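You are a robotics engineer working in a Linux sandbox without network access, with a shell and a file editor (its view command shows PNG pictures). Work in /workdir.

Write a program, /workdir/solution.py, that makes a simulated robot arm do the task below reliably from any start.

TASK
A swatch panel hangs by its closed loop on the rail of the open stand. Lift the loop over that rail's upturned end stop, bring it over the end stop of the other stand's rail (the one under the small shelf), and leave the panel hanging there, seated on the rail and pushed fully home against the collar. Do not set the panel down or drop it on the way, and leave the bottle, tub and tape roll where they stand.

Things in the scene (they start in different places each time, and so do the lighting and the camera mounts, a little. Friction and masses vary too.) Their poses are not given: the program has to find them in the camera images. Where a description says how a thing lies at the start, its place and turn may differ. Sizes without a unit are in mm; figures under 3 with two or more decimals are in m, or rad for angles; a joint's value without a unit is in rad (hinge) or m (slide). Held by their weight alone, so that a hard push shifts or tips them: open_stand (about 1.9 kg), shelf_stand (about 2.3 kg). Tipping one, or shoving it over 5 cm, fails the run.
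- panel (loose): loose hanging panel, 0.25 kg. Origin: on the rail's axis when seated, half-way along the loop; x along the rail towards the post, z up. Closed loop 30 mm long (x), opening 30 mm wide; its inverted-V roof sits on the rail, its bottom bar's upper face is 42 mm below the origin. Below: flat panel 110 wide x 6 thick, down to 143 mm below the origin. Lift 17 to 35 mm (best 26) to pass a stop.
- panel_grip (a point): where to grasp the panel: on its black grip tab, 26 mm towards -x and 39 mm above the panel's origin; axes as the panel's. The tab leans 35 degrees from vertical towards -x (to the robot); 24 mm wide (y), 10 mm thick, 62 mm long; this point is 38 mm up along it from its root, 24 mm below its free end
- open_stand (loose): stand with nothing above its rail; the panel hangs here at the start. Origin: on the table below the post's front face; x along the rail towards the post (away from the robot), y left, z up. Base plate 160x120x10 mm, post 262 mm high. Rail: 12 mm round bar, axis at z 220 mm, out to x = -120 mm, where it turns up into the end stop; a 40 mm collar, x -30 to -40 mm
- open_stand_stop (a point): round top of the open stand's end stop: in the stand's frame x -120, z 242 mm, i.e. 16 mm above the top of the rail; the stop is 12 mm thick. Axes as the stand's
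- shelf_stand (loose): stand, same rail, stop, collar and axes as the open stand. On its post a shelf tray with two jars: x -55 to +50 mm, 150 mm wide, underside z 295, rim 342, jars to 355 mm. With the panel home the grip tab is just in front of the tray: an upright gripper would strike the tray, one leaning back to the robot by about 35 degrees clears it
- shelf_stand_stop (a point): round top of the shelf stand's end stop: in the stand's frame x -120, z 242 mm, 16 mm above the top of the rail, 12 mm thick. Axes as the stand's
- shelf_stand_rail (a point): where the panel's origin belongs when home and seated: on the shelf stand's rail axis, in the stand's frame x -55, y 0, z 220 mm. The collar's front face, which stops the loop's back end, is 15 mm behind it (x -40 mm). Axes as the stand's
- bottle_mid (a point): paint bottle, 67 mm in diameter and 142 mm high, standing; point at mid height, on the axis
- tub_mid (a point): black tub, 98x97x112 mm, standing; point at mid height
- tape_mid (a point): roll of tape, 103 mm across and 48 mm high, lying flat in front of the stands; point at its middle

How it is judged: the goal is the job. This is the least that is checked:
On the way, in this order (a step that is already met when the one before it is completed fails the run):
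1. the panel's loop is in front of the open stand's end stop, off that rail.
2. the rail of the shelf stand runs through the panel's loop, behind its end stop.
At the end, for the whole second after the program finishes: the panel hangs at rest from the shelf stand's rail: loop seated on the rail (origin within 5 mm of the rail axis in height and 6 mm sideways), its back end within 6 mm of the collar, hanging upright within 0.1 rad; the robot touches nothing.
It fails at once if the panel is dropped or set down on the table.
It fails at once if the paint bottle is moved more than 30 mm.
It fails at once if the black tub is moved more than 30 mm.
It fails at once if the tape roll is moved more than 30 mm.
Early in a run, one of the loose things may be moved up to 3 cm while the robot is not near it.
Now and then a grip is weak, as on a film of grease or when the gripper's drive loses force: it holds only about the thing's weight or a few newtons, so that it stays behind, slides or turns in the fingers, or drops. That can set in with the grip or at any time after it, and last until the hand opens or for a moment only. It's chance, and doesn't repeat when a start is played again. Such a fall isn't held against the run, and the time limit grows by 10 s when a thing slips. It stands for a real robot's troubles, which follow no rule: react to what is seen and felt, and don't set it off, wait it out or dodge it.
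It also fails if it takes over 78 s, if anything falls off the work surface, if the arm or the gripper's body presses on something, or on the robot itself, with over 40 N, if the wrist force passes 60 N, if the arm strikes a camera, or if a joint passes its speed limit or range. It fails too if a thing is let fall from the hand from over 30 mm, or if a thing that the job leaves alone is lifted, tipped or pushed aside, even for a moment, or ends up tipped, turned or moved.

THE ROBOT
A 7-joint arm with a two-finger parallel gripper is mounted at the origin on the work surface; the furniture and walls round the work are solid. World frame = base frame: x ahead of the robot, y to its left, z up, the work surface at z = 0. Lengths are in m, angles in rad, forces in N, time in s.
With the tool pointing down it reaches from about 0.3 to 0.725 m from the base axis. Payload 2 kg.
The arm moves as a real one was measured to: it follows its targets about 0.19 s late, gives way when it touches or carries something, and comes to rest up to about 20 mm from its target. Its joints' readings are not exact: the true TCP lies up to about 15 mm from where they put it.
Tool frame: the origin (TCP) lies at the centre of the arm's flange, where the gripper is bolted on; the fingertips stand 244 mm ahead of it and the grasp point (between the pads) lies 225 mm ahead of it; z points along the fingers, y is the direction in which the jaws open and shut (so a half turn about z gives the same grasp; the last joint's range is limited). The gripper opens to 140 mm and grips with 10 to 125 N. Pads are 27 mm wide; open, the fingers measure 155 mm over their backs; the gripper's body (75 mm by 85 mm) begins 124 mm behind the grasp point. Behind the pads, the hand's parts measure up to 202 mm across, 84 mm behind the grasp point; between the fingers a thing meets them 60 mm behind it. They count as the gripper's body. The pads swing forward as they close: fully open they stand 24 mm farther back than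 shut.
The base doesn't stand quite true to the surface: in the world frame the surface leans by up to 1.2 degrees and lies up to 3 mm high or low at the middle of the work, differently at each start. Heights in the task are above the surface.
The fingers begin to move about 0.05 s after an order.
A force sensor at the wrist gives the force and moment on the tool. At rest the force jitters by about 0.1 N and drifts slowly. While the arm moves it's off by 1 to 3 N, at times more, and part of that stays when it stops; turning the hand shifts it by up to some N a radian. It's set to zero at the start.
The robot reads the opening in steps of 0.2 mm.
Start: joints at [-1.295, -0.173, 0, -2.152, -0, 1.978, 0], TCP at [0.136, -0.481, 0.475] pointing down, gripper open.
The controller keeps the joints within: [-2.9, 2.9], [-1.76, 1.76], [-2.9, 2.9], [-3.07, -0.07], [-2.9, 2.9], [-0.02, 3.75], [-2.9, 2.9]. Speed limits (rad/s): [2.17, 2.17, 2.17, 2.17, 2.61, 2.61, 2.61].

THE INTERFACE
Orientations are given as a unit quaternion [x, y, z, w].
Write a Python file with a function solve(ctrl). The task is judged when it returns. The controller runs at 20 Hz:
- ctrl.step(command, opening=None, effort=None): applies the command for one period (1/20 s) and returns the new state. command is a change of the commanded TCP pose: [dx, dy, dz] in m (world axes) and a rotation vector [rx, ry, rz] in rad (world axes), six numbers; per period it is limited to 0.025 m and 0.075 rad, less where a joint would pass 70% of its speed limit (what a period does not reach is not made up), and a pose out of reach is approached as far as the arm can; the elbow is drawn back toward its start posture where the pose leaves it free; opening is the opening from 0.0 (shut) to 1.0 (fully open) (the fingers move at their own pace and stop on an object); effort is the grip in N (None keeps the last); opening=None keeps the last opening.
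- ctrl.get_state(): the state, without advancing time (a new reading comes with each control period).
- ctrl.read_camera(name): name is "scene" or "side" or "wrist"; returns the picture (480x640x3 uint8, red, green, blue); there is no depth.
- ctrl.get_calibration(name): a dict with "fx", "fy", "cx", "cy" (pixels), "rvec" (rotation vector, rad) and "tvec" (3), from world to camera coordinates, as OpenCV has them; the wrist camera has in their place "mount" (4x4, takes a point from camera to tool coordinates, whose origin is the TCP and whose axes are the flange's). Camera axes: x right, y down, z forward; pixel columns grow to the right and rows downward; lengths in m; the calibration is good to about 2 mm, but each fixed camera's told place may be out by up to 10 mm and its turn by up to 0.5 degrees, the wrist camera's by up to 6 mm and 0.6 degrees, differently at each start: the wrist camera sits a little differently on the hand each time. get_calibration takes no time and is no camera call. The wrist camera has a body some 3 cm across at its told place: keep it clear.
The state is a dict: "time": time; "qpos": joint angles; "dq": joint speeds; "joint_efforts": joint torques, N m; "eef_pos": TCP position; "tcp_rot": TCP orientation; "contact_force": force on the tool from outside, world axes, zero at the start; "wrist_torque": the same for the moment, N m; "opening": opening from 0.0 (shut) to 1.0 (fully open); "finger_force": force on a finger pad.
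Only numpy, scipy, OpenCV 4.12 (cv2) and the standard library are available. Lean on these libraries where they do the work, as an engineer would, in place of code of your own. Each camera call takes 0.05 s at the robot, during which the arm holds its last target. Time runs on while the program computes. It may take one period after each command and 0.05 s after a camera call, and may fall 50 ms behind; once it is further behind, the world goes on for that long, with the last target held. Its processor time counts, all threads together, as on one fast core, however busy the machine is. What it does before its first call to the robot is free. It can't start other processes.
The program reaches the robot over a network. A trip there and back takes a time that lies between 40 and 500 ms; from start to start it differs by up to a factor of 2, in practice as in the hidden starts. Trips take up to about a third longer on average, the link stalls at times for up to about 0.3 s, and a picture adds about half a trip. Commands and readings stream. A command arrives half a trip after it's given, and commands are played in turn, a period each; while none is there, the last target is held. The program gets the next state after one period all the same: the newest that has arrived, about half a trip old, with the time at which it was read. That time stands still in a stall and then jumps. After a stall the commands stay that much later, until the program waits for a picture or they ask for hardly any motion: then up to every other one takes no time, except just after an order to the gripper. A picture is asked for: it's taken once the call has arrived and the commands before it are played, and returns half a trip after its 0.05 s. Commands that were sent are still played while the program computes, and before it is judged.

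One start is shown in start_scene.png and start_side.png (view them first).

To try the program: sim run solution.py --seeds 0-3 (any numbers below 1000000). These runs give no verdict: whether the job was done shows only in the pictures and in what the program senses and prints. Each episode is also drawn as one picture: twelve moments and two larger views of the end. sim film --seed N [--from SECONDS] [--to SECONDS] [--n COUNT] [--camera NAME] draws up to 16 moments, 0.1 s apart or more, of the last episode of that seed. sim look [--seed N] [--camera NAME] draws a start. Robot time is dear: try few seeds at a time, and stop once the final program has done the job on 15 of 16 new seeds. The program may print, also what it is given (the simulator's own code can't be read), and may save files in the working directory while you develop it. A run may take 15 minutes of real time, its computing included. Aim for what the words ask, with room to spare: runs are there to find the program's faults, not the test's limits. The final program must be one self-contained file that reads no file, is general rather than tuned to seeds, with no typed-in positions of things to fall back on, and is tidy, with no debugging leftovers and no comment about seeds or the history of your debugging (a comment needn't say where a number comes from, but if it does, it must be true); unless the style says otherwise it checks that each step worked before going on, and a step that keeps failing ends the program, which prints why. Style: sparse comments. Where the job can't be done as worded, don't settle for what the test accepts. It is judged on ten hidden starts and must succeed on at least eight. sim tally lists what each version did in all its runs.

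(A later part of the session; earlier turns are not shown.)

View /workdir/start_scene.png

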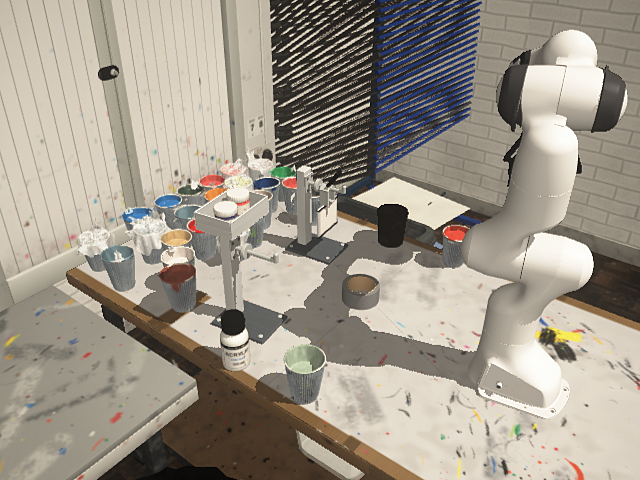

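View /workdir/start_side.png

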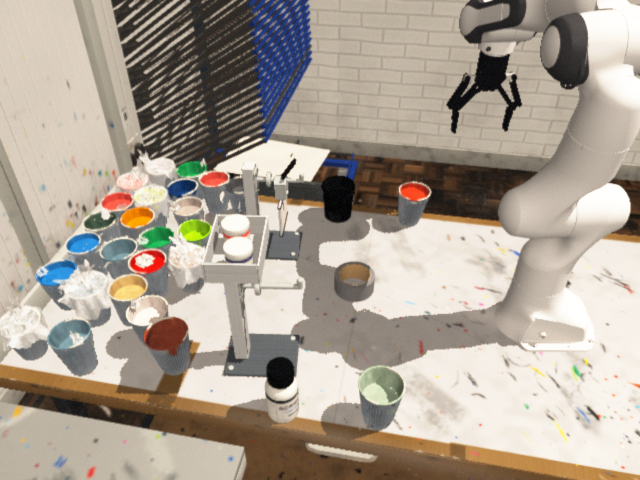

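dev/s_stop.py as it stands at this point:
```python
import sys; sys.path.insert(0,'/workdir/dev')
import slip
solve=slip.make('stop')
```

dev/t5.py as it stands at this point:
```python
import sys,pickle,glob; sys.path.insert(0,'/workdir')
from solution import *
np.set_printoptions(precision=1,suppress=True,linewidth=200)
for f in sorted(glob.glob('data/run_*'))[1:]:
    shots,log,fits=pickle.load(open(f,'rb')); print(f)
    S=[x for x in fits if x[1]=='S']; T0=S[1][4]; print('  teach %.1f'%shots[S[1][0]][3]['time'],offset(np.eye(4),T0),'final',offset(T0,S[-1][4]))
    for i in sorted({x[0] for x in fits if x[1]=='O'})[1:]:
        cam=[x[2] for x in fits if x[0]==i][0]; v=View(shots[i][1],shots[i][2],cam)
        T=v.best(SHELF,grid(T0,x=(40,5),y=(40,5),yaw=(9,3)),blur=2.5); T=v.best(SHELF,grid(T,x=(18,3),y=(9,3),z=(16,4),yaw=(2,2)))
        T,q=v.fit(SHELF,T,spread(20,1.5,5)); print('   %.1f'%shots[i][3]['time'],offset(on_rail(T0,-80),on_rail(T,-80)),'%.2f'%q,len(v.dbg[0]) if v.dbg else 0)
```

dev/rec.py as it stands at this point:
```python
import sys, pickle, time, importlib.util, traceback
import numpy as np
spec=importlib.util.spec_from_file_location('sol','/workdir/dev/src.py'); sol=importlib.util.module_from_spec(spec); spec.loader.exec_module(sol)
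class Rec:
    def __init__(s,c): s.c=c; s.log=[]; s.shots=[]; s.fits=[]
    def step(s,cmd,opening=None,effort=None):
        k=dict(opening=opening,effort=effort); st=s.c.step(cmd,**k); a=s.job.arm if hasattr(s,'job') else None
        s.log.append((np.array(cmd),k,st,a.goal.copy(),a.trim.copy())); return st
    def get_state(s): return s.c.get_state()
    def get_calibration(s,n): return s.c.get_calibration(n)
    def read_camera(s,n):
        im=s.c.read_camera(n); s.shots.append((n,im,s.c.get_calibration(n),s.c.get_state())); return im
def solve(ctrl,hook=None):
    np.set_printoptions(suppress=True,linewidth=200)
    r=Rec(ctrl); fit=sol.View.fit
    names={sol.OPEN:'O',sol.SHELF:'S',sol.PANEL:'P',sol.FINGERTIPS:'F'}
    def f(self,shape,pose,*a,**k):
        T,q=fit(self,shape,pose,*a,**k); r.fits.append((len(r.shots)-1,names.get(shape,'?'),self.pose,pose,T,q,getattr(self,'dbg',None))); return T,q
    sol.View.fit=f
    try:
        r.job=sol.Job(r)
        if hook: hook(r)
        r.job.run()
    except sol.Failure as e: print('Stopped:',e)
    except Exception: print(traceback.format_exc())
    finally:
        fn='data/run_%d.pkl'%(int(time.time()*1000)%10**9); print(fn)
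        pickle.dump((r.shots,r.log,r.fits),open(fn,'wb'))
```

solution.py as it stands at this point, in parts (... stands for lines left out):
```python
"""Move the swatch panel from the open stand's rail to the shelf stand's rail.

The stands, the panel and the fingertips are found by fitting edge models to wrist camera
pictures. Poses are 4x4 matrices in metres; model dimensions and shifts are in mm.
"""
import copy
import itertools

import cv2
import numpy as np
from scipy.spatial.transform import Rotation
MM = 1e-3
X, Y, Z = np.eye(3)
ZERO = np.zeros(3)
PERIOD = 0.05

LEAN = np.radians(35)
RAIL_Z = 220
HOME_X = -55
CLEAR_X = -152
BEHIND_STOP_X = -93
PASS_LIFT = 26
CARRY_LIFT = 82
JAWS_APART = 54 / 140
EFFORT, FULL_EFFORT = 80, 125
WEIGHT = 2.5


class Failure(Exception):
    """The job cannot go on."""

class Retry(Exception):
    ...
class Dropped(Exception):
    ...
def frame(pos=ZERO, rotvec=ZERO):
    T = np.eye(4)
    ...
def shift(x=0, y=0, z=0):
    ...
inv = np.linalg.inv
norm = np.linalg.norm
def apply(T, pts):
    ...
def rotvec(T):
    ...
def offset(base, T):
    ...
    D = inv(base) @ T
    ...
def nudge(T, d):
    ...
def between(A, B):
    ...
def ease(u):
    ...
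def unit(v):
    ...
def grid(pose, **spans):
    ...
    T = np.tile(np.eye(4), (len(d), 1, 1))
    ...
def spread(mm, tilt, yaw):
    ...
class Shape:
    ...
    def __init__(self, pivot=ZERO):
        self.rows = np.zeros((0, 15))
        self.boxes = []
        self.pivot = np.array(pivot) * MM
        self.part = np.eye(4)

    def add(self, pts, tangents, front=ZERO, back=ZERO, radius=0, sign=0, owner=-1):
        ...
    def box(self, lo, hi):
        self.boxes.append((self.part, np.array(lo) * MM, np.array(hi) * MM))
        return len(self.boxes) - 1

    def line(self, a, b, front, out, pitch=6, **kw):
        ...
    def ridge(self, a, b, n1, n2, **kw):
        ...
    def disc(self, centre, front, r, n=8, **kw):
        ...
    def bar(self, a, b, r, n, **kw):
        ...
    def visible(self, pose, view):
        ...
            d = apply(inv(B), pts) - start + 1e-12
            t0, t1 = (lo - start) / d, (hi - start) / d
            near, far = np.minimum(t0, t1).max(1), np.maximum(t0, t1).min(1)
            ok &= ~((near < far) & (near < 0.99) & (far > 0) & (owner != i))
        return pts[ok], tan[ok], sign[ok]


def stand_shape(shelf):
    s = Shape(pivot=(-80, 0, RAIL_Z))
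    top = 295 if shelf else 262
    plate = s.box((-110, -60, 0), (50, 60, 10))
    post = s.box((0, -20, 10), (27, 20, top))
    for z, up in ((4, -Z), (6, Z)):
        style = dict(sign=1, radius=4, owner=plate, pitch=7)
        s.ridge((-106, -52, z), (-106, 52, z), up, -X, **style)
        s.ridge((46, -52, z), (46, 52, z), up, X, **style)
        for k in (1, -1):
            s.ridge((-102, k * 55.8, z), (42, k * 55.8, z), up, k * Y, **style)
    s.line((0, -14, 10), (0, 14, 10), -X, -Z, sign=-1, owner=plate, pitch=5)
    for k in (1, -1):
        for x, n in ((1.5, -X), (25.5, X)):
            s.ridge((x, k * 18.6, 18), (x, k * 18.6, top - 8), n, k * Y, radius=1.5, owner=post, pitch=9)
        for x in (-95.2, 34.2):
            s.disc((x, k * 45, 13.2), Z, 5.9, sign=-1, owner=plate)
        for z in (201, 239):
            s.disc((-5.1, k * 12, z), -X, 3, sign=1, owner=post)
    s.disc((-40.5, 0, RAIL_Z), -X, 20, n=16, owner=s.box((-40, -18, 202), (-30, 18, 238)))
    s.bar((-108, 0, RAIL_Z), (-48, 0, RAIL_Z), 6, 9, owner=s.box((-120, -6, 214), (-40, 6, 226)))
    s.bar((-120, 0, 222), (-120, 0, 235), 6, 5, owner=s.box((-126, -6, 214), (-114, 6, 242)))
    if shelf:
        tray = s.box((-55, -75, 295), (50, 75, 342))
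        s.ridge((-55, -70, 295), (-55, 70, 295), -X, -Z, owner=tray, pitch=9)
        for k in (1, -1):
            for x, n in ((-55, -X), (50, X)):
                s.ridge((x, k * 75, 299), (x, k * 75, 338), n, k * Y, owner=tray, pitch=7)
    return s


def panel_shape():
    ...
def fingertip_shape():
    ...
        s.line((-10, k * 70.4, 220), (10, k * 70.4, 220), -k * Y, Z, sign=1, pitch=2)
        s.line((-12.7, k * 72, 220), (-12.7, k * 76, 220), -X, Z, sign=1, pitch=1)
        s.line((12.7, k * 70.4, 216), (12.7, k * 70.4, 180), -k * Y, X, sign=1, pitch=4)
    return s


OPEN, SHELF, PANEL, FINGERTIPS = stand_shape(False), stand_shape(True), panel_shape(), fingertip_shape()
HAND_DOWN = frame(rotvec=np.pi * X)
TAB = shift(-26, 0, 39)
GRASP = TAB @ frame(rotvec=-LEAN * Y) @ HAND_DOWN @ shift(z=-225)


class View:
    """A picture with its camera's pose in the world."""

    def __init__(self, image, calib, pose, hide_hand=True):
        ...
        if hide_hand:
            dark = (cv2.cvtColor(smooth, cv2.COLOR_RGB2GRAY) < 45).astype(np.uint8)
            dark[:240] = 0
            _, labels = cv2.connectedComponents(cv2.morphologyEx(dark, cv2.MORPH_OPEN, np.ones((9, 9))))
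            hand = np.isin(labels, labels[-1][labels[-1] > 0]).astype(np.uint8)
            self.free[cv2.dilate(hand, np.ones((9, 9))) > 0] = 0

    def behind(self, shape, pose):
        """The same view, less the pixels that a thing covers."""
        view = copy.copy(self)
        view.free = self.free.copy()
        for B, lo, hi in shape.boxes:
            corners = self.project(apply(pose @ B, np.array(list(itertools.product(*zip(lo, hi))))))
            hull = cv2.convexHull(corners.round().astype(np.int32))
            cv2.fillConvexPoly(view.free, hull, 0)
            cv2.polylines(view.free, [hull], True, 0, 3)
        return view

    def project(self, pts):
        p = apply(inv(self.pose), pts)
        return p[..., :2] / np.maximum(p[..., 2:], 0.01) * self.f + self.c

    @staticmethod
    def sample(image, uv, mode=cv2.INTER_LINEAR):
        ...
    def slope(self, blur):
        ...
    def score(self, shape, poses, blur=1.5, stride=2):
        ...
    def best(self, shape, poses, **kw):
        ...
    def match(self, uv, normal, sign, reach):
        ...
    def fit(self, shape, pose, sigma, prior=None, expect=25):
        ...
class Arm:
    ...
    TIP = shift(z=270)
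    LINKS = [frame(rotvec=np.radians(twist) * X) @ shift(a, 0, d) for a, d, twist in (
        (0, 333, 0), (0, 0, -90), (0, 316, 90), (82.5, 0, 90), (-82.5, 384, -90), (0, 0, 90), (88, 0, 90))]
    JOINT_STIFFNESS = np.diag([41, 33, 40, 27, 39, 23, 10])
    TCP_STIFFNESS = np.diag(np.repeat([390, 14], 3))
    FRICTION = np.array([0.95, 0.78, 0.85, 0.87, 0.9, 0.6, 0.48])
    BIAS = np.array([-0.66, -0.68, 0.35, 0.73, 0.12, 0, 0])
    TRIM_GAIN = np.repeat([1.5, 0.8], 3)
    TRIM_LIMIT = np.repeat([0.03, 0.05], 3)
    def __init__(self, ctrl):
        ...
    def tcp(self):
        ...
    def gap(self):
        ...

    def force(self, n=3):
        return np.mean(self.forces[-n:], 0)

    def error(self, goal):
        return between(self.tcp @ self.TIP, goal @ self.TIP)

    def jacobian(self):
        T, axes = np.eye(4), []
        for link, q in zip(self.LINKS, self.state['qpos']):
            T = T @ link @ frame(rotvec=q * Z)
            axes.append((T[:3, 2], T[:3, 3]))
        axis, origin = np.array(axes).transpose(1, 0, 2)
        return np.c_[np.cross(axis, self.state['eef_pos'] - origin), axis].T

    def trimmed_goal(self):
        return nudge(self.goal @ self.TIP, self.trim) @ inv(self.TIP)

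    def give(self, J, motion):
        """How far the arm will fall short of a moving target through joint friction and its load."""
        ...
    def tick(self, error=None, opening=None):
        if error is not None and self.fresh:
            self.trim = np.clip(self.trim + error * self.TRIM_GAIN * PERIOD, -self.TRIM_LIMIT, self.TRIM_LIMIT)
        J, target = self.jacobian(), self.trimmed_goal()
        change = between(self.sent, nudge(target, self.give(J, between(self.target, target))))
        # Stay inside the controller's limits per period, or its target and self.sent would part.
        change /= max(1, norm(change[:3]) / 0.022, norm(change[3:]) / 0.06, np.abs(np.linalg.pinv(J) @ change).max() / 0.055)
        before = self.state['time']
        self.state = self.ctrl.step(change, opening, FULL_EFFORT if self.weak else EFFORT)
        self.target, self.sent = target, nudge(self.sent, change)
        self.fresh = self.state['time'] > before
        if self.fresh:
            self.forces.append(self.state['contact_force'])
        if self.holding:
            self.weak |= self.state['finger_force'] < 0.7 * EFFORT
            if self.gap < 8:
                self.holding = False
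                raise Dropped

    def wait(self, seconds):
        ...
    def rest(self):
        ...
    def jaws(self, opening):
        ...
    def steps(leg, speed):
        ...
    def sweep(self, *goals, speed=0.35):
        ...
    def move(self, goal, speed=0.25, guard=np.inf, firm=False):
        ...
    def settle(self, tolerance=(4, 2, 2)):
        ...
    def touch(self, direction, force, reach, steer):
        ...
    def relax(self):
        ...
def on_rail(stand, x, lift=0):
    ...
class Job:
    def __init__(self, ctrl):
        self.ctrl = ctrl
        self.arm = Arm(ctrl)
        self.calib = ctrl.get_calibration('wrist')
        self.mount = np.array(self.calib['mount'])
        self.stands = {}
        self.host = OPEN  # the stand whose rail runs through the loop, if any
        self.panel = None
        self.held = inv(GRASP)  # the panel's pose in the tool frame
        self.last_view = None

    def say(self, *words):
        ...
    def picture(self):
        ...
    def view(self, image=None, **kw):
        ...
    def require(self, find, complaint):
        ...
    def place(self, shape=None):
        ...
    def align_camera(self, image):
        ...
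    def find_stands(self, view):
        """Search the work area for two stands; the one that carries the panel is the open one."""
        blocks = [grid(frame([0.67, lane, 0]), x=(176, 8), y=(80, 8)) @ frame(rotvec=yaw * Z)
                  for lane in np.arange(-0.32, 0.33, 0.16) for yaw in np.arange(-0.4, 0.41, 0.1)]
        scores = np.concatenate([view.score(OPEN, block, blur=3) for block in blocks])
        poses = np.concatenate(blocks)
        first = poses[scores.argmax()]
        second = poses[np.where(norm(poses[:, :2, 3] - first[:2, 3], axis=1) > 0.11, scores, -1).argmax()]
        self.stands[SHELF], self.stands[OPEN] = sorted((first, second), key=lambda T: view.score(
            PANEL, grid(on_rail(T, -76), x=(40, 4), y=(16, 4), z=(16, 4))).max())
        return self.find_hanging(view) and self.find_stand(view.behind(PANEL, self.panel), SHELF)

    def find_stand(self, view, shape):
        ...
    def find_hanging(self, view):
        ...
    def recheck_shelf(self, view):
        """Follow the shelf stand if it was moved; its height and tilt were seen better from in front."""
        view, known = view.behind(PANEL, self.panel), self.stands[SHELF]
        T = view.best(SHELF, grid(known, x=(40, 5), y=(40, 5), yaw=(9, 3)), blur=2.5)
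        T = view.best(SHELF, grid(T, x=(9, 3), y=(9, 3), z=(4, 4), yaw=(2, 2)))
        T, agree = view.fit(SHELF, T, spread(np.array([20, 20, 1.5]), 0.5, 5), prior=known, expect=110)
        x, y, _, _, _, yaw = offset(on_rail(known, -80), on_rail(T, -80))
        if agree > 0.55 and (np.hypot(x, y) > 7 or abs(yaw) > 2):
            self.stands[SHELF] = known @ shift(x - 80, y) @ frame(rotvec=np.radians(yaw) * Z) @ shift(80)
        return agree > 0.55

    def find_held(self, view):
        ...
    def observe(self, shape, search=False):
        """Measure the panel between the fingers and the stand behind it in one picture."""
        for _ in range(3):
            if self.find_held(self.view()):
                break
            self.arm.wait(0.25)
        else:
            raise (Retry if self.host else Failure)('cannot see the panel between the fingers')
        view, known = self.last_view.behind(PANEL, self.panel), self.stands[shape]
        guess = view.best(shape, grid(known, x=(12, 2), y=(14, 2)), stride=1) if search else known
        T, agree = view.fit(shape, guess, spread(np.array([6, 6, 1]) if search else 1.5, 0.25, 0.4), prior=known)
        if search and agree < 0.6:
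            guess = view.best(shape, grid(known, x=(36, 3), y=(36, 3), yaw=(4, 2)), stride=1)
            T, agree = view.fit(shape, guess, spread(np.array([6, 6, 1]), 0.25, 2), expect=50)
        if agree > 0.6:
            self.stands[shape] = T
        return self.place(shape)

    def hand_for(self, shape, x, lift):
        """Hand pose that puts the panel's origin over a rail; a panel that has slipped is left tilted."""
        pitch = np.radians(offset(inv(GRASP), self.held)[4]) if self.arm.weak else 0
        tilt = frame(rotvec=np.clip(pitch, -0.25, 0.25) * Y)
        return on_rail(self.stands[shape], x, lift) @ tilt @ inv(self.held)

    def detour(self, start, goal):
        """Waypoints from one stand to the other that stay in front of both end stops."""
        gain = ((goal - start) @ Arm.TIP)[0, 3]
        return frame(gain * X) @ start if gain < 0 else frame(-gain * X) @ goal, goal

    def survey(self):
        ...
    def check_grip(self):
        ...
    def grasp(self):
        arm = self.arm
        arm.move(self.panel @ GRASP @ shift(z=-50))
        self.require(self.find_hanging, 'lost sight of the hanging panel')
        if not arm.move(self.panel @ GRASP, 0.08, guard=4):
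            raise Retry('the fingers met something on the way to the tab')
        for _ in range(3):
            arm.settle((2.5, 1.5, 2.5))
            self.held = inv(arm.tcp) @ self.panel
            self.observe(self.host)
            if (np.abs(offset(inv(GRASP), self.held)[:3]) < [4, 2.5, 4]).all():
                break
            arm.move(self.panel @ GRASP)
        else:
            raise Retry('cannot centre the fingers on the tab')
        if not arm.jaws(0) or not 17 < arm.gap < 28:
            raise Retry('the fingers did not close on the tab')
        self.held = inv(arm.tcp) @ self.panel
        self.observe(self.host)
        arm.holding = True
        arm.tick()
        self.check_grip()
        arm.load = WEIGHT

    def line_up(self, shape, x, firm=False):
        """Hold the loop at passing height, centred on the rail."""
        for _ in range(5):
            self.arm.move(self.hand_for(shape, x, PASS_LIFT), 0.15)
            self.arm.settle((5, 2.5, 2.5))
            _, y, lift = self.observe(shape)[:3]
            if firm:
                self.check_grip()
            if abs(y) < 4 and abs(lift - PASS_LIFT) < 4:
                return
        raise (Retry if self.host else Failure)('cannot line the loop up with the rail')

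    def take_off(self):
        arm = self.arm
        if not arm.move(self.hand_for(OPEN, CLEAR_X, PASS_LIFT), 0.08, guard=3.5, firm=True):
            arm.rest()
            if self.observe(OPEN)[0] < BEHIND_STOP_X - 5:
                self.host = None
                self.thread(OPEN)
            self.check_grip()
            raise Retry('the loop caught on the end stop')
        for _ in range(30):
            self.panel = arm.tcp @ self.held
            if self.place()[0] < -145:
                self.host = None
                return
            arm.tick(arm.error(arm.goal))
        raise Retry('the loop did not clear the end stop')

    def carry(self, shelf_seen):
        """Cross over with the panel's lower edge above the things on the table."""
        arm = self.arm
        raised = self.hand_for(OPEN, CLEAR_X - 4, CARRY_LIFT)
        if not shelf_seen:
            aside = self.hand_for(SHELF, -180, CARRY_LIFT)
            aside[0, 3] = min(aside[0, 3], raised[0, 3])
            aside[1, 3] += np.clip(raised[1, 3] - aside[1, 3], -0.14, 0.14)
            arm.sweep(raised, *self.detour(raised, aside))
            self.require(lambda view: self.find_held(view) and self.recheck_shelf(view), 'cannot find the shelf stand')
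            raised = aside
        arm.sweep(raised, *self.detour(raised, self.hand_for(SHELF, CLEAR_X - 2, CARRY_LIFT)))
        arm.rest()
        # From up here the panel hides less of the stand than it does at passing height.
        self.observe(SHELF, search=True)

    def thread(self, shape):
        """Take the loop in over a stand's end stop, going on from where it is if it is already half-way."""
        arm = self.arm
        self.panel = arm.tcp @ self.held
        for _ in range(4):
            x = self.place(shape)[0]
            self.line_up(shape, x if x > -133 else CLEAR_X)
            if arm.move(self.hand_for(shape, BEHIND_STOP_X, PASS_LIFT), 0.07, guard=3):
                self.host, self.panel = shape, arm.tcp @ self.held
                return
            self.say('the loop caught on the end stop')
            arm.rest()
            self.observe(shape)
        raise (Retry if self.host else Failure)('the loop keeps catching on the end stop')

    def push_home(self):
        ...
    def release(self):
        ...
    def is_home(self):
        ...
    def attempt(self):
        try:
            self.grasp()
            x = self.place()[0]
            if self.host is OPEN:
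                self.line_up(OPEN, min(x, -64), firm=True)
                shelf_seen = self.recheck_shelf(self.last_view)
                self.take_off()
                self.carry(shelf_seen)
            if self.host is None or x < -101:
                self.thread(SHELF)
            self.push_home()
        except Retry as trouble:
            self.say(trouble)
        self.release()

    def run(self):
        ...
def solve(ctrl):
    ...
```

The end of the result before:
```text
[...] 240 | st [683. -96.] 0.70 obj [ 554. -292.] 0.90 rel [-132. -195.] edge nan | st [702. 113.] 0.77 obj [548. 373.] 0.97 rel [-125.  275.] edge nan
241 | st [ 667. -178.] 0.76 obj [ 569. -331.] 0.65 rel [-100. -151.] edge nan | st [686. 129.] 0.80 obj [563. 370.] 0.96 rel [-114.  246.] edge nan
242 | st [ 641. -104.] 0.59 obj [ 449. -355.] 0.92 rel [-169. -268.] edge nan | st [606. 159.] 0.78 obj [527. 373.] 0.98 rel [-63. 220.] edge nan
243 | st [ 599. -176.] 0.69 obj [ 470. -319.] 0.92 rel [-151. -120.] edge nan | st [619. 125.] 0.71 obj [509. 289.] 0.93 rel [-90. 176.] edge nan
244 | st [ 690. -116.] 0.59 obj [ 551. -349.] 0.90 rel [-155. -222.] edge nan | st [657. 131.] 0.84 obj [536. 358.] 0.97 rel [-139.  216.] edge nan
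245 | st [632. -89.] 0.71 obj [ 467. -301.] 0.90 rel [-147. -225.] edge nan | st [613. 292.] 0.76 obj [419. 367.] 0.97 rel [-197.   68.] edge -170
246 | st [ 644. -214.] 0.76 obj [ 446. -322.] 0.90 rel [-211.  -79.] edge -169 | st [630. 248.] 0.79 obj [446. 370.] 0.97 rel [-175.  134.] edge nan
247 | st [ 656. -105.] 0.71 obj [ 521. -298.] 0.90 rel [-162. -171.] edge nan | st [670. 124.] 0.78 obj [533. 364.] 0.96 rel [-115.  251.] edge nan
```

```bash
cd /workdir && cat > dev/t11.py <<'E'
import sys,pickle,glob; sys.path.insert(0,'/workdir/dev')
from src import *
np.set_printoptions(precision=2,suppress=True,linewidth=200)
q0=np.array([-1.295,-0.173,0,-2.152,0,1.978,0])
def fk(q):
    T,ax=np.eye(4),[]
    for L,a in zip(Arm.LINKS,q):
        T=T@L@frame(rotvec=a*Z); ax.append((T[:3,2],T[:3,3]))
    T=T@shift(z=107); a,o=np.array(ax).transpose(1,0,2)
    return T,np.c_[np.cross(a,T[:3,3]-o),a].T
def tcp(s): return frame(s['eef_pos'],Rotation.from_quat(s['tcp_rot']).as_rotvec())
proxy=lambda T: norm((T@shift(-88,0,-107))[:3,3]-.333*Z)
for f in sorted(glob.glob('data/run_*'))[2::2]:
    shots,log,fits=pickle.load(open(f,'rb'))
    Q=np.array([l[2]['qpos'] for l in log]); i=Q[:,3].argmin(); s=log[i][2]
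    print(f[-13:],'t %.1f'%s['time'],s['eef_pos'],Q[i],'proxy %.3f'%proxy(tcp(s)),'lo',Q.min(0),'hi',Q.max(0))
OFF=inv(fk(s['qpos'])[0])@tcp(s); print(offset(np.eye(4),OFF))
def ik(goal,q):
    A=fk(q)[0]@OFF; d=between(A,goal)
    for k in range(1,400):
        G=nudge(A,d*min(k/100,1)); T,J=fk(q); e=between(T@OFF,G); P=np.linalg.pinv(J)
        q=q+P@e+.05*(np.eye(7)-P@J)@(q0-q)
    return q
print('check',ik(tcp(s),shots[0][3]['qpos']),s['qpos'])
for x,y,yaw,t in ((573,-208,8,0),(573,-208,8,12),(573,-208,8,18),(606,-210,-3,18),(622,-162,0,10),(600,-160,0,18),(651,-222,0,18),(613,292,0,10),(600,250,0,18),(547,19,0,0),(530,19,0,0),(530,19,0,-6),(567,101,0,0)):
    P=on_rail(frame([x*MM,y*MM,0],np.radians(yaw)*Z),-152,26)@shift(15,0,-45)@frame(rotvec=-np.radians(t)*Y)@shift(-15,0,45)
    G=P@GRASP; print(x,y,t,G[:3,3],'proxy %.3f'%proxy(G),ik(G,shots[0][3]['qpos']))
E
python3 dev/t11.py
```

```text
217026391.pkl t 7.2 [0.35 0.04 0.5 ] [-0.15 -0.82  0.26 -2.76  0.18  2.58  0.02] proxy 0.301 lo [-1.29 -1.07 -0.5  -2.76 -0.43  1.98 -0.65] hi [ 0.24 -0.17  0.58 -2.15  0.42  2.8   0.87]
217452741.pkl t 9.5 [ 0.24 -0.01  0.49] [ 0.13 -1.34 -0.19 -3.01 -0.3   2.3   0.2 ] proxy 0.217 lo [-1.3  -1.36 -0.53 -3.01 -0.53  1.98 -0.29] hi [ 0.26 -0.17  0.63 -2.15  0.36  2.74  0.95]
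217655607.pkl t 6.8 [ 0.36 -0.02  0.5 ] [-0.21 -0.77  0.15 -2.75  0.13  2.61 -0.03] proxy 0.304 lo [-1.3  -1.1  -0.3  -2.75 -0.34  1.96 -0.26] hi [ 0.17 -0.17  0.47 -2.15  0.36  2.83  0.66]
217950432.pkl t 8.2 [0.34 0.01 0.51] [-0.15 -0.86  0.19 -2.78  0.18  2.54 -0.03] proxy 0.295 lo [-1.3  -1.09 -0.35 -2.78 -0.23  1.97 -0.34] hi [ 0.18 -0.06  0.43 -2.15  0.35  2.8   0.53]
217957356.pkl t 6.5 [0.36 0.01 0.49] [-0.05 -0.75  0.09 -2.75  0.18  2.6  -0.21] proxy 0.303 lo [-1.3  -1.1  -0.22 -2.75 -0.    1.96 -0.57] hi [ 0.06 -0.17  0.24 -2.15  0.36  2.84  0.  ]
218384135.pkl t 7.0 [ 0.27 -0.02  0.5 ] [-0.04 -1.14 -0.02 -2.93 -0.11  2.42  0.13] proxy 0.248 lo [-1.29 -1.14 -0.11 -2.93 -0.51  1.96 -0.26] hi [ 0.31 -0.17  0.76 -2.15  0.36  2.86  1.06]
218387602.pkl t 8.0 [ 0.35 -0.05  0.51] [-0.09 -0.77 -0.05 -2.74 -0.    2.58 -0.04] proxy 0.309 lo [-1.3  -1.1  -0.06 -2.74 -0.38  1.96 -0.26] hi [ 0.07 -0.17  0.61 -2.15  0.36  2.84  0.68]
218539666.pkl t 6.8 [ 0.35 -0.03  0.5 ] [-0.1  -0.78  0.02 -2.76  0.03  2.61 -0.  ] proxy 0.301 lo [-1.3  -1.1  -0.34 -2.76 -0.04  1.96 -0.59] hi [-0.   -0.17  0.56 -2.15  0.36  2.81  0.42]
218721386.pkl t 6.4 [ 0.34 -0.02  0.5 ] [-0.16 -0.86  0.1  -2.8   0.2   2.56 -0.21] proxy 0.288 lo [-1.3  -1.1  -0.12 -2.8  -0.04  1.96 -0.29] hi [ 0.04 -0.17  0.24 -2.15  0.36  2.88  0.  ]
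219016209.pkl t 6.3 [ 0.34 -0.02  0.5 ] [-0.17 -0.86  0.1  -2.8   0.2   2.56 -0.21] proxy 0.288 lo [-1.3  -1.1  -0.11 -2.8  -0.04  1.96 -0.29] hi [ 0.06 -0.17  0.24 -2.15  0.36  2.86  0.  ]
219114239.pkl t 6.4 [ 0.27 -0.04  0.5 ] [-0.19 -1.17  0.04 -2.95  0.14  2.42 -0.14] proxy 0.242 lo [-1.3  -1.17 -0.2  -2.95 -0.13  1.96 -0.46] hi [-0.   -0.17  0.37 -2.15  0.36  2.85  0.26]
219237428.pkl t 7.5 [ 0.29 -0.05  0.5 ] [-0.08 -1.03 -0.1  -2.89 -0.09  2.49  0.03] proxy 0.261 lo [-1.3  -1.09 -0.5  -2.89 -0.13  1.98 -0.44] hi [ 0.01 -0.17  0.58 -2.15  0.35  2.61  0.45]
219264541.pkl t 6.6 [ 0.34 -0.02  0.5 ] [-0.16 -0.86  0.1  -2.8   0.2   2.56 -0.21] proxy 0.288 lo [-1.3  -1.1  -0.11 -2.8  -0.03  1.96 -0.29] hi [-0.   -0.17  0.24 -2.15  0.36  2.85  0.  ]
[-0.   -0.   -0.03  0.   -0.   -0.  ]
check [-0.31 -0.87  0.24 -2.79  0.4   2.53 -0.35] [-0.16 -0.86  0.1  -2.8   0.2   2.56 -0.21]
573 -208 0 [ 0.27 -0.25  0.47] proxy 0.348 [-0.56 -0.69 -0.21 -2.7   0.48  2.37 -1.17]
573 -208 12 [ 0.22 -0.26  0.43] proxy 0.307 [-0.35 -0.87 -0.56 -2.88  0.43  2.55 -1.28]
573 -208 18 [ 0.2  -0.26  0.4 ] proxy 0.294 [-0.24 -1.02 -0.8  -2.96  0.25  2.65 -1.25]
606 -210 18 [ 0.22 -0.19  0.4 ] proxy 0.212 [-0.18 -1.05 -0.66 -3.13  0.    2.96 -0.73]
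622 -162 10 [ 0.27 -0.16  0.44] proxy 0.240 [-0.19 -0.92 -0.35 -3.    0.24  2.81 -0.71]
600 -160 18 [ 0.22 -0.16  0.4 ] proxy 0.190 [-0.22 -1.17 -0.58 -3.2   0.04  2.89 -0.73]
651 -222 18 [ 0.27 -0.22  0.4 ] proxy 0.266 [ 0.07 -0.88 -0.85 -2.97 -0.04  3.05 -0.76]
613 292 10 [0.26 0.29 0.44] proxy 0.338 [-0.09 -0.89  0.98 -2.75  0.32  2.73  0.62]
600 250 18 [0.22 0.25 0.4 ] proxy 0.270 [ 0.06 -1.05  0.98 -2.99  0.29  2.86  0.73]
547 19 0 [0.24 0.02 0.47] proxy 0.204 [-0.17 -1.35  0.27 -3.05  0.38  2.31 -0.19]
530 19 0 [0.22 0.02 0.47] proxy 0.196 [-0.17 -1.45  0.27 -3.08  0.37  2.23 -0.19]
530 19 -6 [0.25 0.02 0.49] proxy 0.239 [-0.24 -1.26  0.29 -2.94  0.39  2.19 -0.23]
567 101 0 [0.26 0.1  0.47] proxy 0.237 [-0.05 -1.19  0.47 -2.97  0.42  2.41  0.04]
```

```bash
cd /workdir && cp dev/src.py dev/src_before_tilt.py && python3 - <<'E'
p='dev/src.py'; s=open(p).read()
def rep(a,b):
    global s
    assert s.count(a)==1,(s.count(a),a); s=s.replace(a,b)
rep('''The stands, the panel and the fingertips are found by fitting edge models to wrist camera
pictures. Poses are 4x4 matrices in metres; model dimensions and shifts are in mm.''',
'''The stands, panel, tub, bottle and fingertips are found by fitting edge models to wrist camera
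pictures. Poses are 4x4 matrices in metres; model dimensions and shifts are in mm.''')
rep('''CARRY_LIFT = 82
''','''CARRY_LIFT = 82
MAX_TILT = np.radians(18)
''')
rep('''        self.boxes = []
''','''        self.boxes, self.hulls = [], []
''')
rep('''        self.boxes.append((self.part, np.array(lo) * MM, np.array(hi) * MM))
''','''        self.boxes.append((self.part, np.array(lo) * MM, np.array(hi) * MM))
        self.hulls.append(apply(self.part, np.array(list(itertools.product(*zip(lo, hi)))) * MM))
''')
rep('''def stand_shape(shelf):''','''class Drum(Shape):
    """An upright round thing, known by the outline of its black top part."""

    def __init__(self, height, radius, black_from, flank, rim_below):
        super().__init__()
        self.height, self.radius = height, radius
        turn = np.arange(28)[:, None] * np.pi / 14
        out = np.cos(turn) * X + np.sin(turn) * Y
        self.add(radius * out + height * Z, np.cross(Z, out), Z, out, sign=1)
        self.bar(black_from * Z, (black_from + 25) * Z, flank, 4, sign=1)
        if rim_below:
            self.add(flank * out + black_from * Z, np.cross(Z, out), out, -Z, sign=1)
        self.hulls.append(np.r_[(radius + 4) * out + height * Z, 42 * out] * MM)


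def stand_shape(shelf):''')
rep('''HAND_DOWN = frame''','''TUB, BOTTLE = Drum(112, 46, 55, 42.5, False), Drum(142, 24, 109, 24.5, True)
HAND_DOWN = frame''')
rep('''GRASP = TAB @''','''HEEL = shift(15, 0, -35)  # the panel is tipped about this point, low on the loop's back end
GRASP = TAB @''')
rep('''    def behind(self, shape, pose):
        """The same view, less the pixels that a thing covers."""
        view = copy.copy(self)
        view.free = self.free.copy()
        for B, lo, hi in shape.boxes:
            corners = self.project(apply(pose @ B, np.array(list(itertools.product(*zip(lo, hi))))))
            hull = cv2.convexHull(corners.round().astype(np.int32))
            cv2.fillConvexPoly(view.free, hull, 0)
            cv2.polylines(view.free, [hull], True, 0, 3)
        return view
''','''    def behind(self, things):
        """The same view, less the pixels that some things (shape: pose) cover."""
        view = copy.copy(self)
        view.free = self.free.copy()
        for shape, pose in things.items():
            for corners in shape.hulls:
                hull = cv2.convexHull(self.project(apply(pose, corners)).round().astype(np.int32))
                cv2.fillConvexPoly(view.free, hull, 0)
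                cv2.polylines(view.free, [hull], True, 0, 3)
        return view

    def is_dark(self, point):
        return self.sample(self.colour, self.project(point)[None, None]).mean() < 9
''')
rep('''    def jacobian(self):
        T, axes = np.eye(4), []
        for link, q in zip(self.LINKS, self.state['qpos']):
            T = T @ link @ frame(rotvec=q * Z)
            axes.append((T[:3, 2], T[:3, 3]))
        axis, origin = np.array(axes).transpose(1, 0, 2)
        return np.c_[np.cross(axis, self.state['eef_pos'] - origin), axis].T
''','''    def kinematics(self, q):
        """The TCP's pose and Jacobian."""
        T, axes = np.eye(4), []
        for link, angle in zip(self.LINKS, q):
            T = T @ link @ frame(rotvec=angle * Z)
            axes.append((T[:3, 2], T[:3, 3]))
        axis, origin = np.array(axes).transpose(1, 0, 2)
        T = T @ shift(z=107)
        return T, np.c_[np.cross(axis, T[:3, 3] - origin), axis].T

    def reaches(self, goal):
        """Whether a pose leaves the elbow short of its folded limit."""
        q = self.state['qpos']
        for gain in (0.25, 0.33, 0.5, 1, 1):
            T, J = self.kinematics(q)
            q = q + gain * np.linalg.pinv(J) @ between(T, goal)
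        return q[3] > -3.02
''')
rep("J, target = self.jacobian(), self.trimmed_goal()","J, target = self.kinematics(self.state['qpos'])[1], self.trimmed_goal()")
rep('''        self.stands = {}
''','''        self.stands, self.clutter = {}, {}
        self.tilts = {OPEN: 0, SHELF: 0}
''')
rep('''        self.panel = None
''','''        self.panel = None
        self.touched = False
''')
a=s.index("        return self.find_hanging(view) and self.find_stand(view.behind"); b=s.index("        T = view.best(SHELF, grid(known, x=(40, 5)")
s=s[:a]+'''        return self.find_panel(view) and self.find_stand(view, OPEN) and self.find_stand(view, SHELF) and self.hangs()

    def find_clutter(self, view, shape):
        """Note the tub or the bottle if it stands near the front of a stand."""
        poses = grid(self.stands[shape] @ shift(-180), x=(100, 4), y=(132, 4))
        for thing in (TUB, BOTTLE):
            scores = view.score(thing, poses, blur=2, stride=1)
            T = poses[scores.argmax()]
            self.say('clutter', thing is TUB, offset(self.stands[shape], T)[:2], scores.max().round(2), view.is_dark(apply(T, thing.height * MM * Z))) if scores.max() > .6 else 0  # DEV
            if scores.max() > 0.7 and view.is_dark(apply(T, thing.height * MM * Z)):
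                self.clutter[thing] = view.best(thing, grid(T, x=(4, 1), y=(4, 1)), blur=1.5, stride=1)

    def backdrop(self, view):
        return view.behind({PANEL: self.panel, **self.clutter})

    def find_stand(self, view, shape):
        self.find_clutter(view, shape)
        clear = self.backdrop(view)
        T = clear.best(shape, grid(self.stands[shape], x=(40, 5), y=(40, 5), yaw=(9, 3)), blur=2.5)
        T = clear.best(shape, grid(T, x=(18, 3), y=(9, 3), z=(16, 4), yaw=(2, 2)))
        T, agree = clear.fit(shape, T, spread(20, 1.5, 5), expect=70)
        self.say('stand', shape is SHELF, offset(np.eye(4), T).round(1), round(agree, 2))  # DEV
        if agree > 0.55:
            self.stands[shape] = T
            self.find_clutter(view, shape)
        return agree > 0.55

    def find_panel(self, view):
        """Find the panel on the host's rail or, failing that, perched on its end stop."""
        stand = self.stands[self.host]
        for centre, spans in ((on_rail(stand, -76), dict(x=(60, 4), y=(40, 4), z=(12, 4))),
                              (on_rail(stand, -120, 16), dict(x=(16, 4), y=(8, 4), pitch=(15, 5), yaw=(45, 5)))):
            T = view.best(PANEL, grid(centre, **spans), blur=2)
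            T = view.best(PANEL, grid(T, x=(9, 3), y=(4, 2), z=(9, 3), roll=(4, 4), yaw=(8, 4)))
            T, agree = view.fit(PANEL, T, spread(20, 3, 5))
            self.say('panel fit', offset(stand, T).round(1), round(agree, 2))  # DEV
            if agree > 0.65:
                self.panel = T
                return True
        return False

    def hangs(self):
        self.say('panel', self.place().round(1))  # DEV
        _, y, lift = self.place()[:3]
        return abs(y) < 15 and -10 < lift < 24

    def find_hanging(self, view):
        """Find the panel, and its stand too unless that is hidden; until it is touched the two move as one."""
        before = self.panel
        if not self.find_panel(view):
            return False
        if not self.touched:
            self.stands[OPEN] = frame(self.panel[:3, 3] - before[:3, 3]) @ self.stands[OPEN]
        self.find_stand(view, self.host)
        return self.hangs()

    def recheck_shelf(self, view):
        """Follow the shelf stand if it was moved; its height and tilt were seen better from in front."""
        view, known = self.backdrop(view), self.stands[SHELF]
'''+s[b:]
rep("self.last_view.behind(PANEL, self.panel), self.stands[shape]","self.backdrop(self.last_view), self.stands[shape]")
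a=s.index("    def hand_for(self"); b=s.index("    def detour(self")
s=s[:a]+'''    def plan_tilt(self, shape):
        """Choose how far to tip the panel in front of a stand, so that its lower edge misses what stands there."""
        tilt = 0
        for thing, pose in self.clutter.items():
            x, y = offset(self.stands[shape], pose)[:2]
            berth, aside = thing.radius + 10, max(abs(y) - 55, 0)
            if aside < berth:
                overlap = x + np.sqrt(berth ** 2 - aside ** 2) - (CLEAR_X - 5)
                tilt = max(tilt, overlap / (RAIL_Z + PASS_LIFT + HEEL[2, 3] / MM - thing.height))
        for self.tilts[shape] in np.arange(min(tilt, MAX_TILT), -0.14, -0.02):
            if self.arm.reaches(self.hand_for(shape, CLEAR_X, PASS_LIFT)):
                break
        self.say('tilt', np.degrees([tilt, self.tilts[shape]]).round(1), [offset(self.stands[shape], p)[:2].round() for p in self.clutter.values()])  # DEV

    def hand_for(self, shape, x, lift):
        """Hand pose that puts the panel over a rail; a panel that has slipped is left as it has turned."""
        tilt = self.tilts[shape] * np.clip((x - BEHIND_STOP_X) / (CLEAR_X - BEHIND_STOP_X), 0, 1)
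        slip = np.radians(offset(inv(GRASP), self.held)[4]) if self.arm.weak else 0
        panel = on_rail(self.stands[shape], x, lift) @ HEEL @ frame(rotvec=-tilt * Y) @ inv(HEEL)
        return panel @ frame(rotvec=np.clip(slip, -0.25, 0.25) * Y) @ inv(self.held)

'''+s[b:]
rep('''        if not arm.move(self.panel @ GRASP, 0.08, guard=4):''','''        self.touched = True
        if not arm.move(self.panel @ GRASP, 0.08, guard=4):''')
rep('''            self.arm.move(self.hand_for(shape, x, PASS_LIFT), 0.15)
            self.arm.settle((5, 2.5, 2.5))
            _, y, lift = self.observe(shape)[:3]
            if firm:
                self.check_grip()
            if abs(y) < 4 and abs(lift - PASS_LIFT) < 4:
                return
''','''            self.arm.move(self.hand_for(shape, x, PASS_LIFT), 0.15)
            self.arm.settle((5, 2.5, 2.5))
            self.observe(shape)
            if firm:
                self.check_grip()
            if (np.abs(self.shortfall(shape, x)[1:]) < 4).all():
                return
''')
rep('''    def line_up(self''','''    def shortfall(self, shape, x):
        """How far the held panel is from passing a point of the rail, in mm along the stand's axes."""
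        miss = between(self.hand_for(shape, x, PASS_LIFT) @ self.held, self.arm.tcp @ self.held)
        return miss[:3] @ self.stands[shape][:3, :3] / MM

    def line_up(self''')
rep('''            self.panel = arm.tcp @ self.held
            if self.place()[0] < -145:
''','''            if self.shortfall(OPEN, CLEAR_X)[0] < 5:
''')
rep('''            arm.tick(arm.error(arm.goal))
        raise Retry('the loop did not clear''','''            arm.tick(arm.error(arm.goal))
        self.panel = arm.tcp @ self.held
        raise Retry('the loop did not clear''')
rep('''        arm.sweep(raised, *self.detour(raised, self.hand_for(SHELF''','''        self.plan_tilt(SHELF)
        arm.sweep(raised, *self.detour(raised, self.hand_for(SHELF''')
rep('''        self.panel = arm.tcp @ self.held
        for _ in range(4):''','''        self.panel = arm.tcp @ self.held
        self.plan_tilt(shape)
        for _ in range(4):''')
rep('''                self.line_up(OPEN, min(x, -64), firm=True)''','''                self.plan_tilt(OPEN)
                self.line_up(OPEN, min(x, -64), firm=True)''')
open(p,'w').write(s)
E
cat > dev/t12.py <<'E'
import sys,pickle,glob,time; sys.path.insert(0,'/workdir/dev')
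from src import *
np.set_printoptions(precision=1,suppress=True,linewidth=200)
class C:
    def __init__(s,shots): s.shots=shots; s.i=0
    def get_state(s): return s.shots[s.i][3]
    def get_calibration(s,n): return s.shots[0][2]
    def read_camera(s,n): return s.shots[s.i][1]
for f in sys.argv[1:] or sorted(glob.glob('data/run_*'))[3:]:
    shots,log,fits=pickle.load(open(f,'rb')); c=C(shots); j=Job(c); print('==',f)
    if len(sys.argv)==1:
        say=j.say; j.say=lambda *w: say(*w) if w[0] in('clutter','tilt') else 0
    im=j.picture(); j.align_camera(im); t=time.time(); ok=[j.find_stands(j.view(im))]; ts=[time.time()-t]
    c.i=1; t=time.time(); ok+=[j.find_stand(j.view(),SHELF)]; ts+=[time.time()-t]
    for c.i in (2,3): t=time.time(); ok+=[j.find_hanging(j.view())]; ts+=[time.time()-t]
    t=time.time(); j.plan_tilt(OPEN); j.plan_tilt(SHELF); ts+=[time.time()-t]
    print(ok,np.array(ts)*1000)
E
python3 dev/t12.py data/run_219237428.pkl data/run_217074934.pkl; python3 dev/t12.py
```

```text
== data/run_219237428.pkl
  3.6 s: tips [-5.1 -2.5  2.   0.  -0.   0.2] 0.98
  3.6 s: panel fit [-60.1  -7.1 217.9   0.5  -0.1   1. ] 0.83
  3.6 s: clutter True [-196.    0.] 0.89 True
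  3.6 s: stand False [ 633.7 -245.1    4.3    0.9   -0.7   -5.1] 0.93
  3.6 s: clutter True [-192.    4.] 0.89 True
  3.6 s: stand True [729.8  86.   12.2   0.8  -0.4  -9.4] 0.89
  3.6 s: panel [-53.1  -5.5  -5.6  -0.4   0.5   0.4]
  6.0 s: stand True [730.7  93.6  14.2   1.2  -0.8  -9.1] 0.8
  8.7 s: panel fit [-56.9  -1.5 218.2   0.    0.3   0.3] 0.99
  8.7 s: clutter True [-192.   -4.] 0.8 True
  8.7 s: stand False [ 637.5 -246.9    1.6    0.8   -0.8   -5. ] 0.57
  8.7 s: clutter True [-192.   -0.] 0.69 True
  8.7 s: panel [-60.6  -0.    1.    0.1   0.3   0.2]
  8.9 s: panel fit [-60.8  -0.2 220.6   0.    0.4   0.2] 0.99
  8.9 s: clutter True [-192.    0.] 0.75 True
  8.9 s: stand False [ 638.2 -247.3    0.9    0.8   -0.9   -5. ] 0.59
  8.9 s: clutter True [-192.   -0.] 0.72 True
  8.9 s: panel [-61.1  -0.    1.4   0.1   0.5   0.1]
  8.9 s: tilt [12.2 12.2] [array([-192.,    2.])]
  8.9 s: tilt [0. 0.] [array([-229., -363.])]
[np.True_, np.True_, np.True_, np.True_] [867.2 239.5 540.3 203.3  17.5]
== data/run_217074934.pkl
  4.5 s: tips [-5.1 -2.5  2.1  0.  -0.   0.2] 0.98
  4.5 s: panel fit [-59.7  -7.3 217.6   0.6  -0.1   1. ] 0.82
  4.5 s: clutter True [-196.    0.] 0.89 True
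  4.5 s: stand False [ 633.9 -244.9    4.1    1.    -0.7   -5.1] 0.93
  4.5 s: clutter True [-192.    4.] 0.89 True
  4.5 s: stand True [730.3  86.2  12.3   0.9  -0.4  -9.4] 0.91
  4.5 s: panel [-53.   -5.7  -5.8  -0.4   0.6   0.4]
  7.2 s: stand True [730.8  93.7  14.1   1.3  -0.8  -9.1] 0.8
 11.7 s: panel fit [-57.7  -1.2 218.5  -0.1   0.2   0.3] 0.97
 11.7 s: clutter True [-188.   -4.] 0.78 True
 11.7 s: stand False [ 636.  -246.7    1.5    0.9   -0.5   -5.1] 0.61
 11.7 s: clutter True [-192.    0.] 0.78 True
 11.7 s: panel [-60.7   0.2   0.9  -0.   -0.    0.3]
 13.3 s: panel fit [-59.9   2.7 221.1  -0.1  -0.    0.4] 0.98
 13.3 s: stand False [ 636.1 -244.     2.9    0.9   -0.6   -4.9] 0.92
 13.3 s: panel [-59.4   0.   -0.1  -0.    0.1   0.1]
 13.3 s: tilt [12.2 12.2] [array([-192.,    0.])]
 13.3 s: tilt [0. 0.] [array([-232., -363.])]
[np.True_, np.True_, np.True_, np.True_] [624.6 109.8 272.1 319.4  14.5]
== data/run_217074934.pkl
  4.5 s: clutter True [-196.    0.] 0.89 True
  4.5 s: clutter True [-192.    4.] 0.89 True
 11.7 s: clutter True [-188.   -4.] 0.78 True
 11.7 s: clutter True [-192.    0.] 0.78 True
 13.3 s: tilt [12.2 12.2] [array([-192.,    0.])]
 13.3 s: tilt [0. 0.] [array([-232., -363.])]
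[np.True_, np.True_, np.True_, np.True_] [627.7 108.4 186.3 155.   10.8]
== data/run_217452741.pkl
 10.4 s: clutter True [-192.  128.] 0.64 False
 12.2 s: clutter True [-184.  128.] 0.69 False
 12.2 s: clutter True [-184.  128.] 0.68 False
 12.2 s: tilt [0. 0.] []
 12.2 s: tilt [0. 0.] []
[np.True_, np.True_, np.True_, np.True_] [599.5 111.6 168.2 340.    9.7]
== data/run_217483179.pkl
 11.0 s: tilt [0. 0.] []
 11.0 s: tilt [0. 0.] []
[np.True_, np.True_, np.True_, np.True_] [668.7  90.7 182.5 276.4  13. ]
== data/run_217655607.pkl
  4.4 s: clutter True [-260. -116.] 0.76 False
  4.4 s: clutter True [-264. -108.] 0.71 False
  4.4 s: clutter True [-272.   76.] 0.78 False
  4.4 s: clutter True [-276.   76.] 0.76 False
 10.7 s: tilt [0. 0.] []
 10.7 s: tilt [0. 0.] []
[np.True_, np.True_, np.True_, np.True_] [684.  117.2 151.6 266.8  10.3]
== data/run_217661520.pkl
 11.6 s: tilt [0. 0.] []
 11.6 s: tilt [0. 0.] []
[np.True_, np.True_, np.True_, np.True_] [610.3  99.2 172.6 151.5   9.1]
== data/run_217950432.pkl
 12.5 s: tilt [0. 0.] []
 12.5 s: tilt [0. 0.] []
[np.True_, np.True_, np.True_, np.True_] [551.2  97.3 146.1 136.8   7.8]
== data/run_217951029.pkl
  4.4 s: clutter True [-92.  20.] 0.61 True
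 11.6 s: tilt [0. 0.] []
 11.6 s: tilt [0. 0.] []
[np.True_, np.True_, np.True_, np.True_] [555.1  98.7 168.1 211.2  13.7]
== data/run_217957356.pkl
  4.3 s: clutter True [-268.    4.] 0.76 False
  4.3 s: clutter True [-268.    4.] 0.72 False
  7.6 s: clutter True [-244.  120.] 0.7 False
  7.6 s: clutter True [-244.  124.] 0.63 False
  9.1 s: tilt [0. 0.] []
  9.1 s: tilt [0. 0.] []
[np.True_, np.True_, np.True_, np.True_] [576.7 111.3 167.9 173.5  11.6]
== data/run_217966350.pkl
  4.4 s: clutter True [-240.   24.] 0.74 False
  4.4 s: clutter True [-236.   24.] 0.72 False
  8.3 s: clutter True [-236.   20.] 0.65 False
  8.3 s: clutter True [-232.   20.] 0.63 False
  9.7 s: tilt [0. 0.] []
  9.7 s: tilt [0. 0.] []
[np.True_, np.True_, np.True_, np.True_] [525.9  91.6 133.2 163.5   7. ]
== data/run_218384135.pkl
  3.5 s: clutter True [-224.  132.] 0.71 False
  3.5 s: clutter False [-132.  128.] 0.71 True
  3.5 s: clutter False [-132.  124.] 0.74 True
  5.7 s: clutter False [-136.  132.] 0.69 True
  5.7 s: clutter False [-124.  120.] 0.81 True
  7.8 s: clutter True [-236.  120.] 0.66 False
  7.8 s: clutter True [-232.  120.] 0.69 False
  9.5 s: tilt [0. 0.] [array([-191.,  410.])]
  9.5 s: tilt [0. 0.] [array([-120.,  120.])]
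[np.True_, np.True_, np.True_, np.True_] [540.5 107.3 156.  150.    8.8]
== data/run_218386666.pkl
  3.5 s: clutter True [-228.   68.] 0.74 False
  3.5 s: clutter True [-228.   64.] 0.8 False
  5.8 s: clutter True [-232.   44.] 0.65 False
  9.8 s: tilt [0. 0.] []
  9.8 s: tilt [0. 0.] []
[np.True_, np.True_, np.True_, np.True_] [590.2 100.9 148.7 206.4  10.3]
== data/run_218387602.pkl
  3.4 s: clutter True [-268.   68.] 0.68 False
  3.4 s: clutter True [-260.   72.] 0.71 False
  3.4 s: clutter True [-248. -128.] 0.77 False
  3.4 s: clutter True [-244. -124.] 0.74 False
  9.5 s: tilt [0. 0.] []
  9.5 s: tilt [0. 0.] []
[np.True_, np.True_, np.True_, np.True_] [470.4  85.1 117.2 126.8   6.2]
== data/run_218398111.pkl
  9.2 s: tilt [0. 0.] []
  9.2 s: tilt [0. 0.] []
[np.True_, np.True_, np.True_, np.True_] [402.9  70.6 142.  128.6   8.7]
== data/run_218539666.pkl
  9.4 s: tilt [0. 0.] []
  9.4 s: tilt [0. 0.] []
[np.True_, np.True_, np.True_, np.True_] [420.1  91.3 126.  122.5   8.1]
== data/run_218607603.pkl
  3.4 s: clutter False [-156.  -32.] 0.6 True
  9.4 s: tilt [0. 0.] []
  9.4 s: tilt [0. 0.] []
[np.True_, np.True_, np.True_, np.True_] [428.   78.  115.9 125.9   9.3]
== data/run_218721386.pkl
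  3.4 s: clutter True [-280.   12.] 0.64 False
  3.4 s: clutter True [-280.   -4.] 0.72 False
  8.7 s: tilt [0. 0.] []
  8.7 s: tilt [0. 0.] []
[np.True_, np.True_, np.True_, np.True_] [448.   76.6 116.  123.4   7.1]
== data/run_218774391.pkl
  3.4 s: clutter True [-240.  -68.] 0.6 False
  3.4 s: clutter False [-120.   12.] 0.61 True
  3.4 s: clutter False [-120.   12.] 0.61 True
 10.0 s: tilt [0. 0.] []
 10.0 s: tilt [0. 0.] []
[np.True_, np.True_, np.True_, np.True_] [480.9  92.6 138.  131.1   7.9]
== data/run_219016209.pkl
  3.4 s: clutter True [-280.   12.] 0.64 False
  3.4 s: clutter True [-280.   -4.] 0.72 False
  8.7 s: tilt [0. 0.] []
  8.7 s: tilt [0. 0.] []
[np.True_, np.True_, np.True_, np.True_] [511.   86.7 138.4 138.7   8.4]
== data/run_219016328.pkl
  3.4 s: clutter True [-248.   80.] 0.74 False
  3.4 s: clutter True [-244.   84.] 0.71 False
  9.2 s: tilt [0. 0.] []
  9.2 s: tilt [0. 0.] []
[np.True_, np.True_, np.True_, np.True_] [483.4  64.4 133.9 136.5   9.1]
== data/run_219114239.pkl
  3.4 s: clutter True [-240.  -68.] 0.6 False
  3.4 s: clutter False [-120.   12.] 0.61 True
  3.4 s: clutter False [-120.   12.] 0.61 True
  9.1 s: tilt [0. 0.] []
  9.1 s: tilt [0. 0.] []
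[np.True_, np.True_, np.True_, np.True_] [505.6  87.4 148.6 146.8   8.5]
== data/run_219124600.pkl
  3.4 s: clutter True [-228.  -16.] 0.7 False
  3.4 s: clutter True [-228.  -16.] 0.65 False
  6.5 s: clutter True [-156. -112.] 0.72 True
  8.7 s: clutter True [-232.   -4.] 0.77 False
  8.7 s: clutter True [-232.   -4.] 0.69 False
 10.5 s: tilt [0. 0.] [array([-120., -399.])]
 10.5 s: tilt [0. 0.] [array([-149., -140.])]
[np.True_, np.True_, np.True_, np.True_] [529.1  95.2 141.5 138.3   9.1]
== data/run_219237428.pkl
  3.6 s: clutter True [-196.    0.] 0.89 True
  3.6 s: clutter True [-192.    4.] 0.89 True
  8.7 s: clutter True [-192.   -4.] 0.8 True
  8.7 s: clutter True [-192.   -0.] 0.69 True
  8.9 s: clutter True [-192.    0.] 0.75 True
  8.9 s: clutter True [-192.   -0.] 0.72 True
  8.9 s: tilt [12.2 12.2] [array([-192.,    2.])]
  8.9 s: tilt [0. 0.] [array([-229., -363.])]
[np.True_, np.True_, np.True_, np.True_] [415.4  79.1 128.7 113.4   8.4]
== data/run_219260308.pkl
  3.4 s: clutter True [-248.   80.] 0.74 False
  3.4 s: clutter True [-244.   84.] 0.71 False
  9.1 s: tilt [0. 0.] []
  9.1 s: tilt [0. 0.] []
[np.True_, np.True_, np.True_, np.True_] [452.7  83.3 235.5 128.8   7.5]
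== data/run_219264541.pkl
  3.4 s: clutter True [-280.   12.] 0.64 False
  3.4 s: clutter True [-280.   -4.] 0.72 False
  9.0 s: tilt [0. 0.] []
  9.0 s: tilt [0. 0.] []
[np.True_, np.True_, np.True_, np.True_] [494.9  76.8 115.1 112.8   6.1]
== data/run_219266259.pkl
  3.5 s: clutter True [-224.  132.] 0.71 False
  3.5 s: clutter False [-132.  128.] 0.71 True
  3.5 s: clutter False [-132.  124.] 0.74 True
  5.7 s: clutter False [-136.  132.] 0.68 True
  5.7 s: clutter False [-120.  120.] 0.82 True
  7.8 s: clutter True [-236.  120.] 0.66 False
  7.8 s: clutter True [-232.  120.] 0.69 False
  9.5 s: tilt [0. 0.] [array([-191.,  410.])]
  9.5 s: tilt [0. 0.] [array([-120.,  120.])]
[np.True_, np.True_, np.True_, np.True_] [463.   98.5 135.5 233.6   9. ]
```

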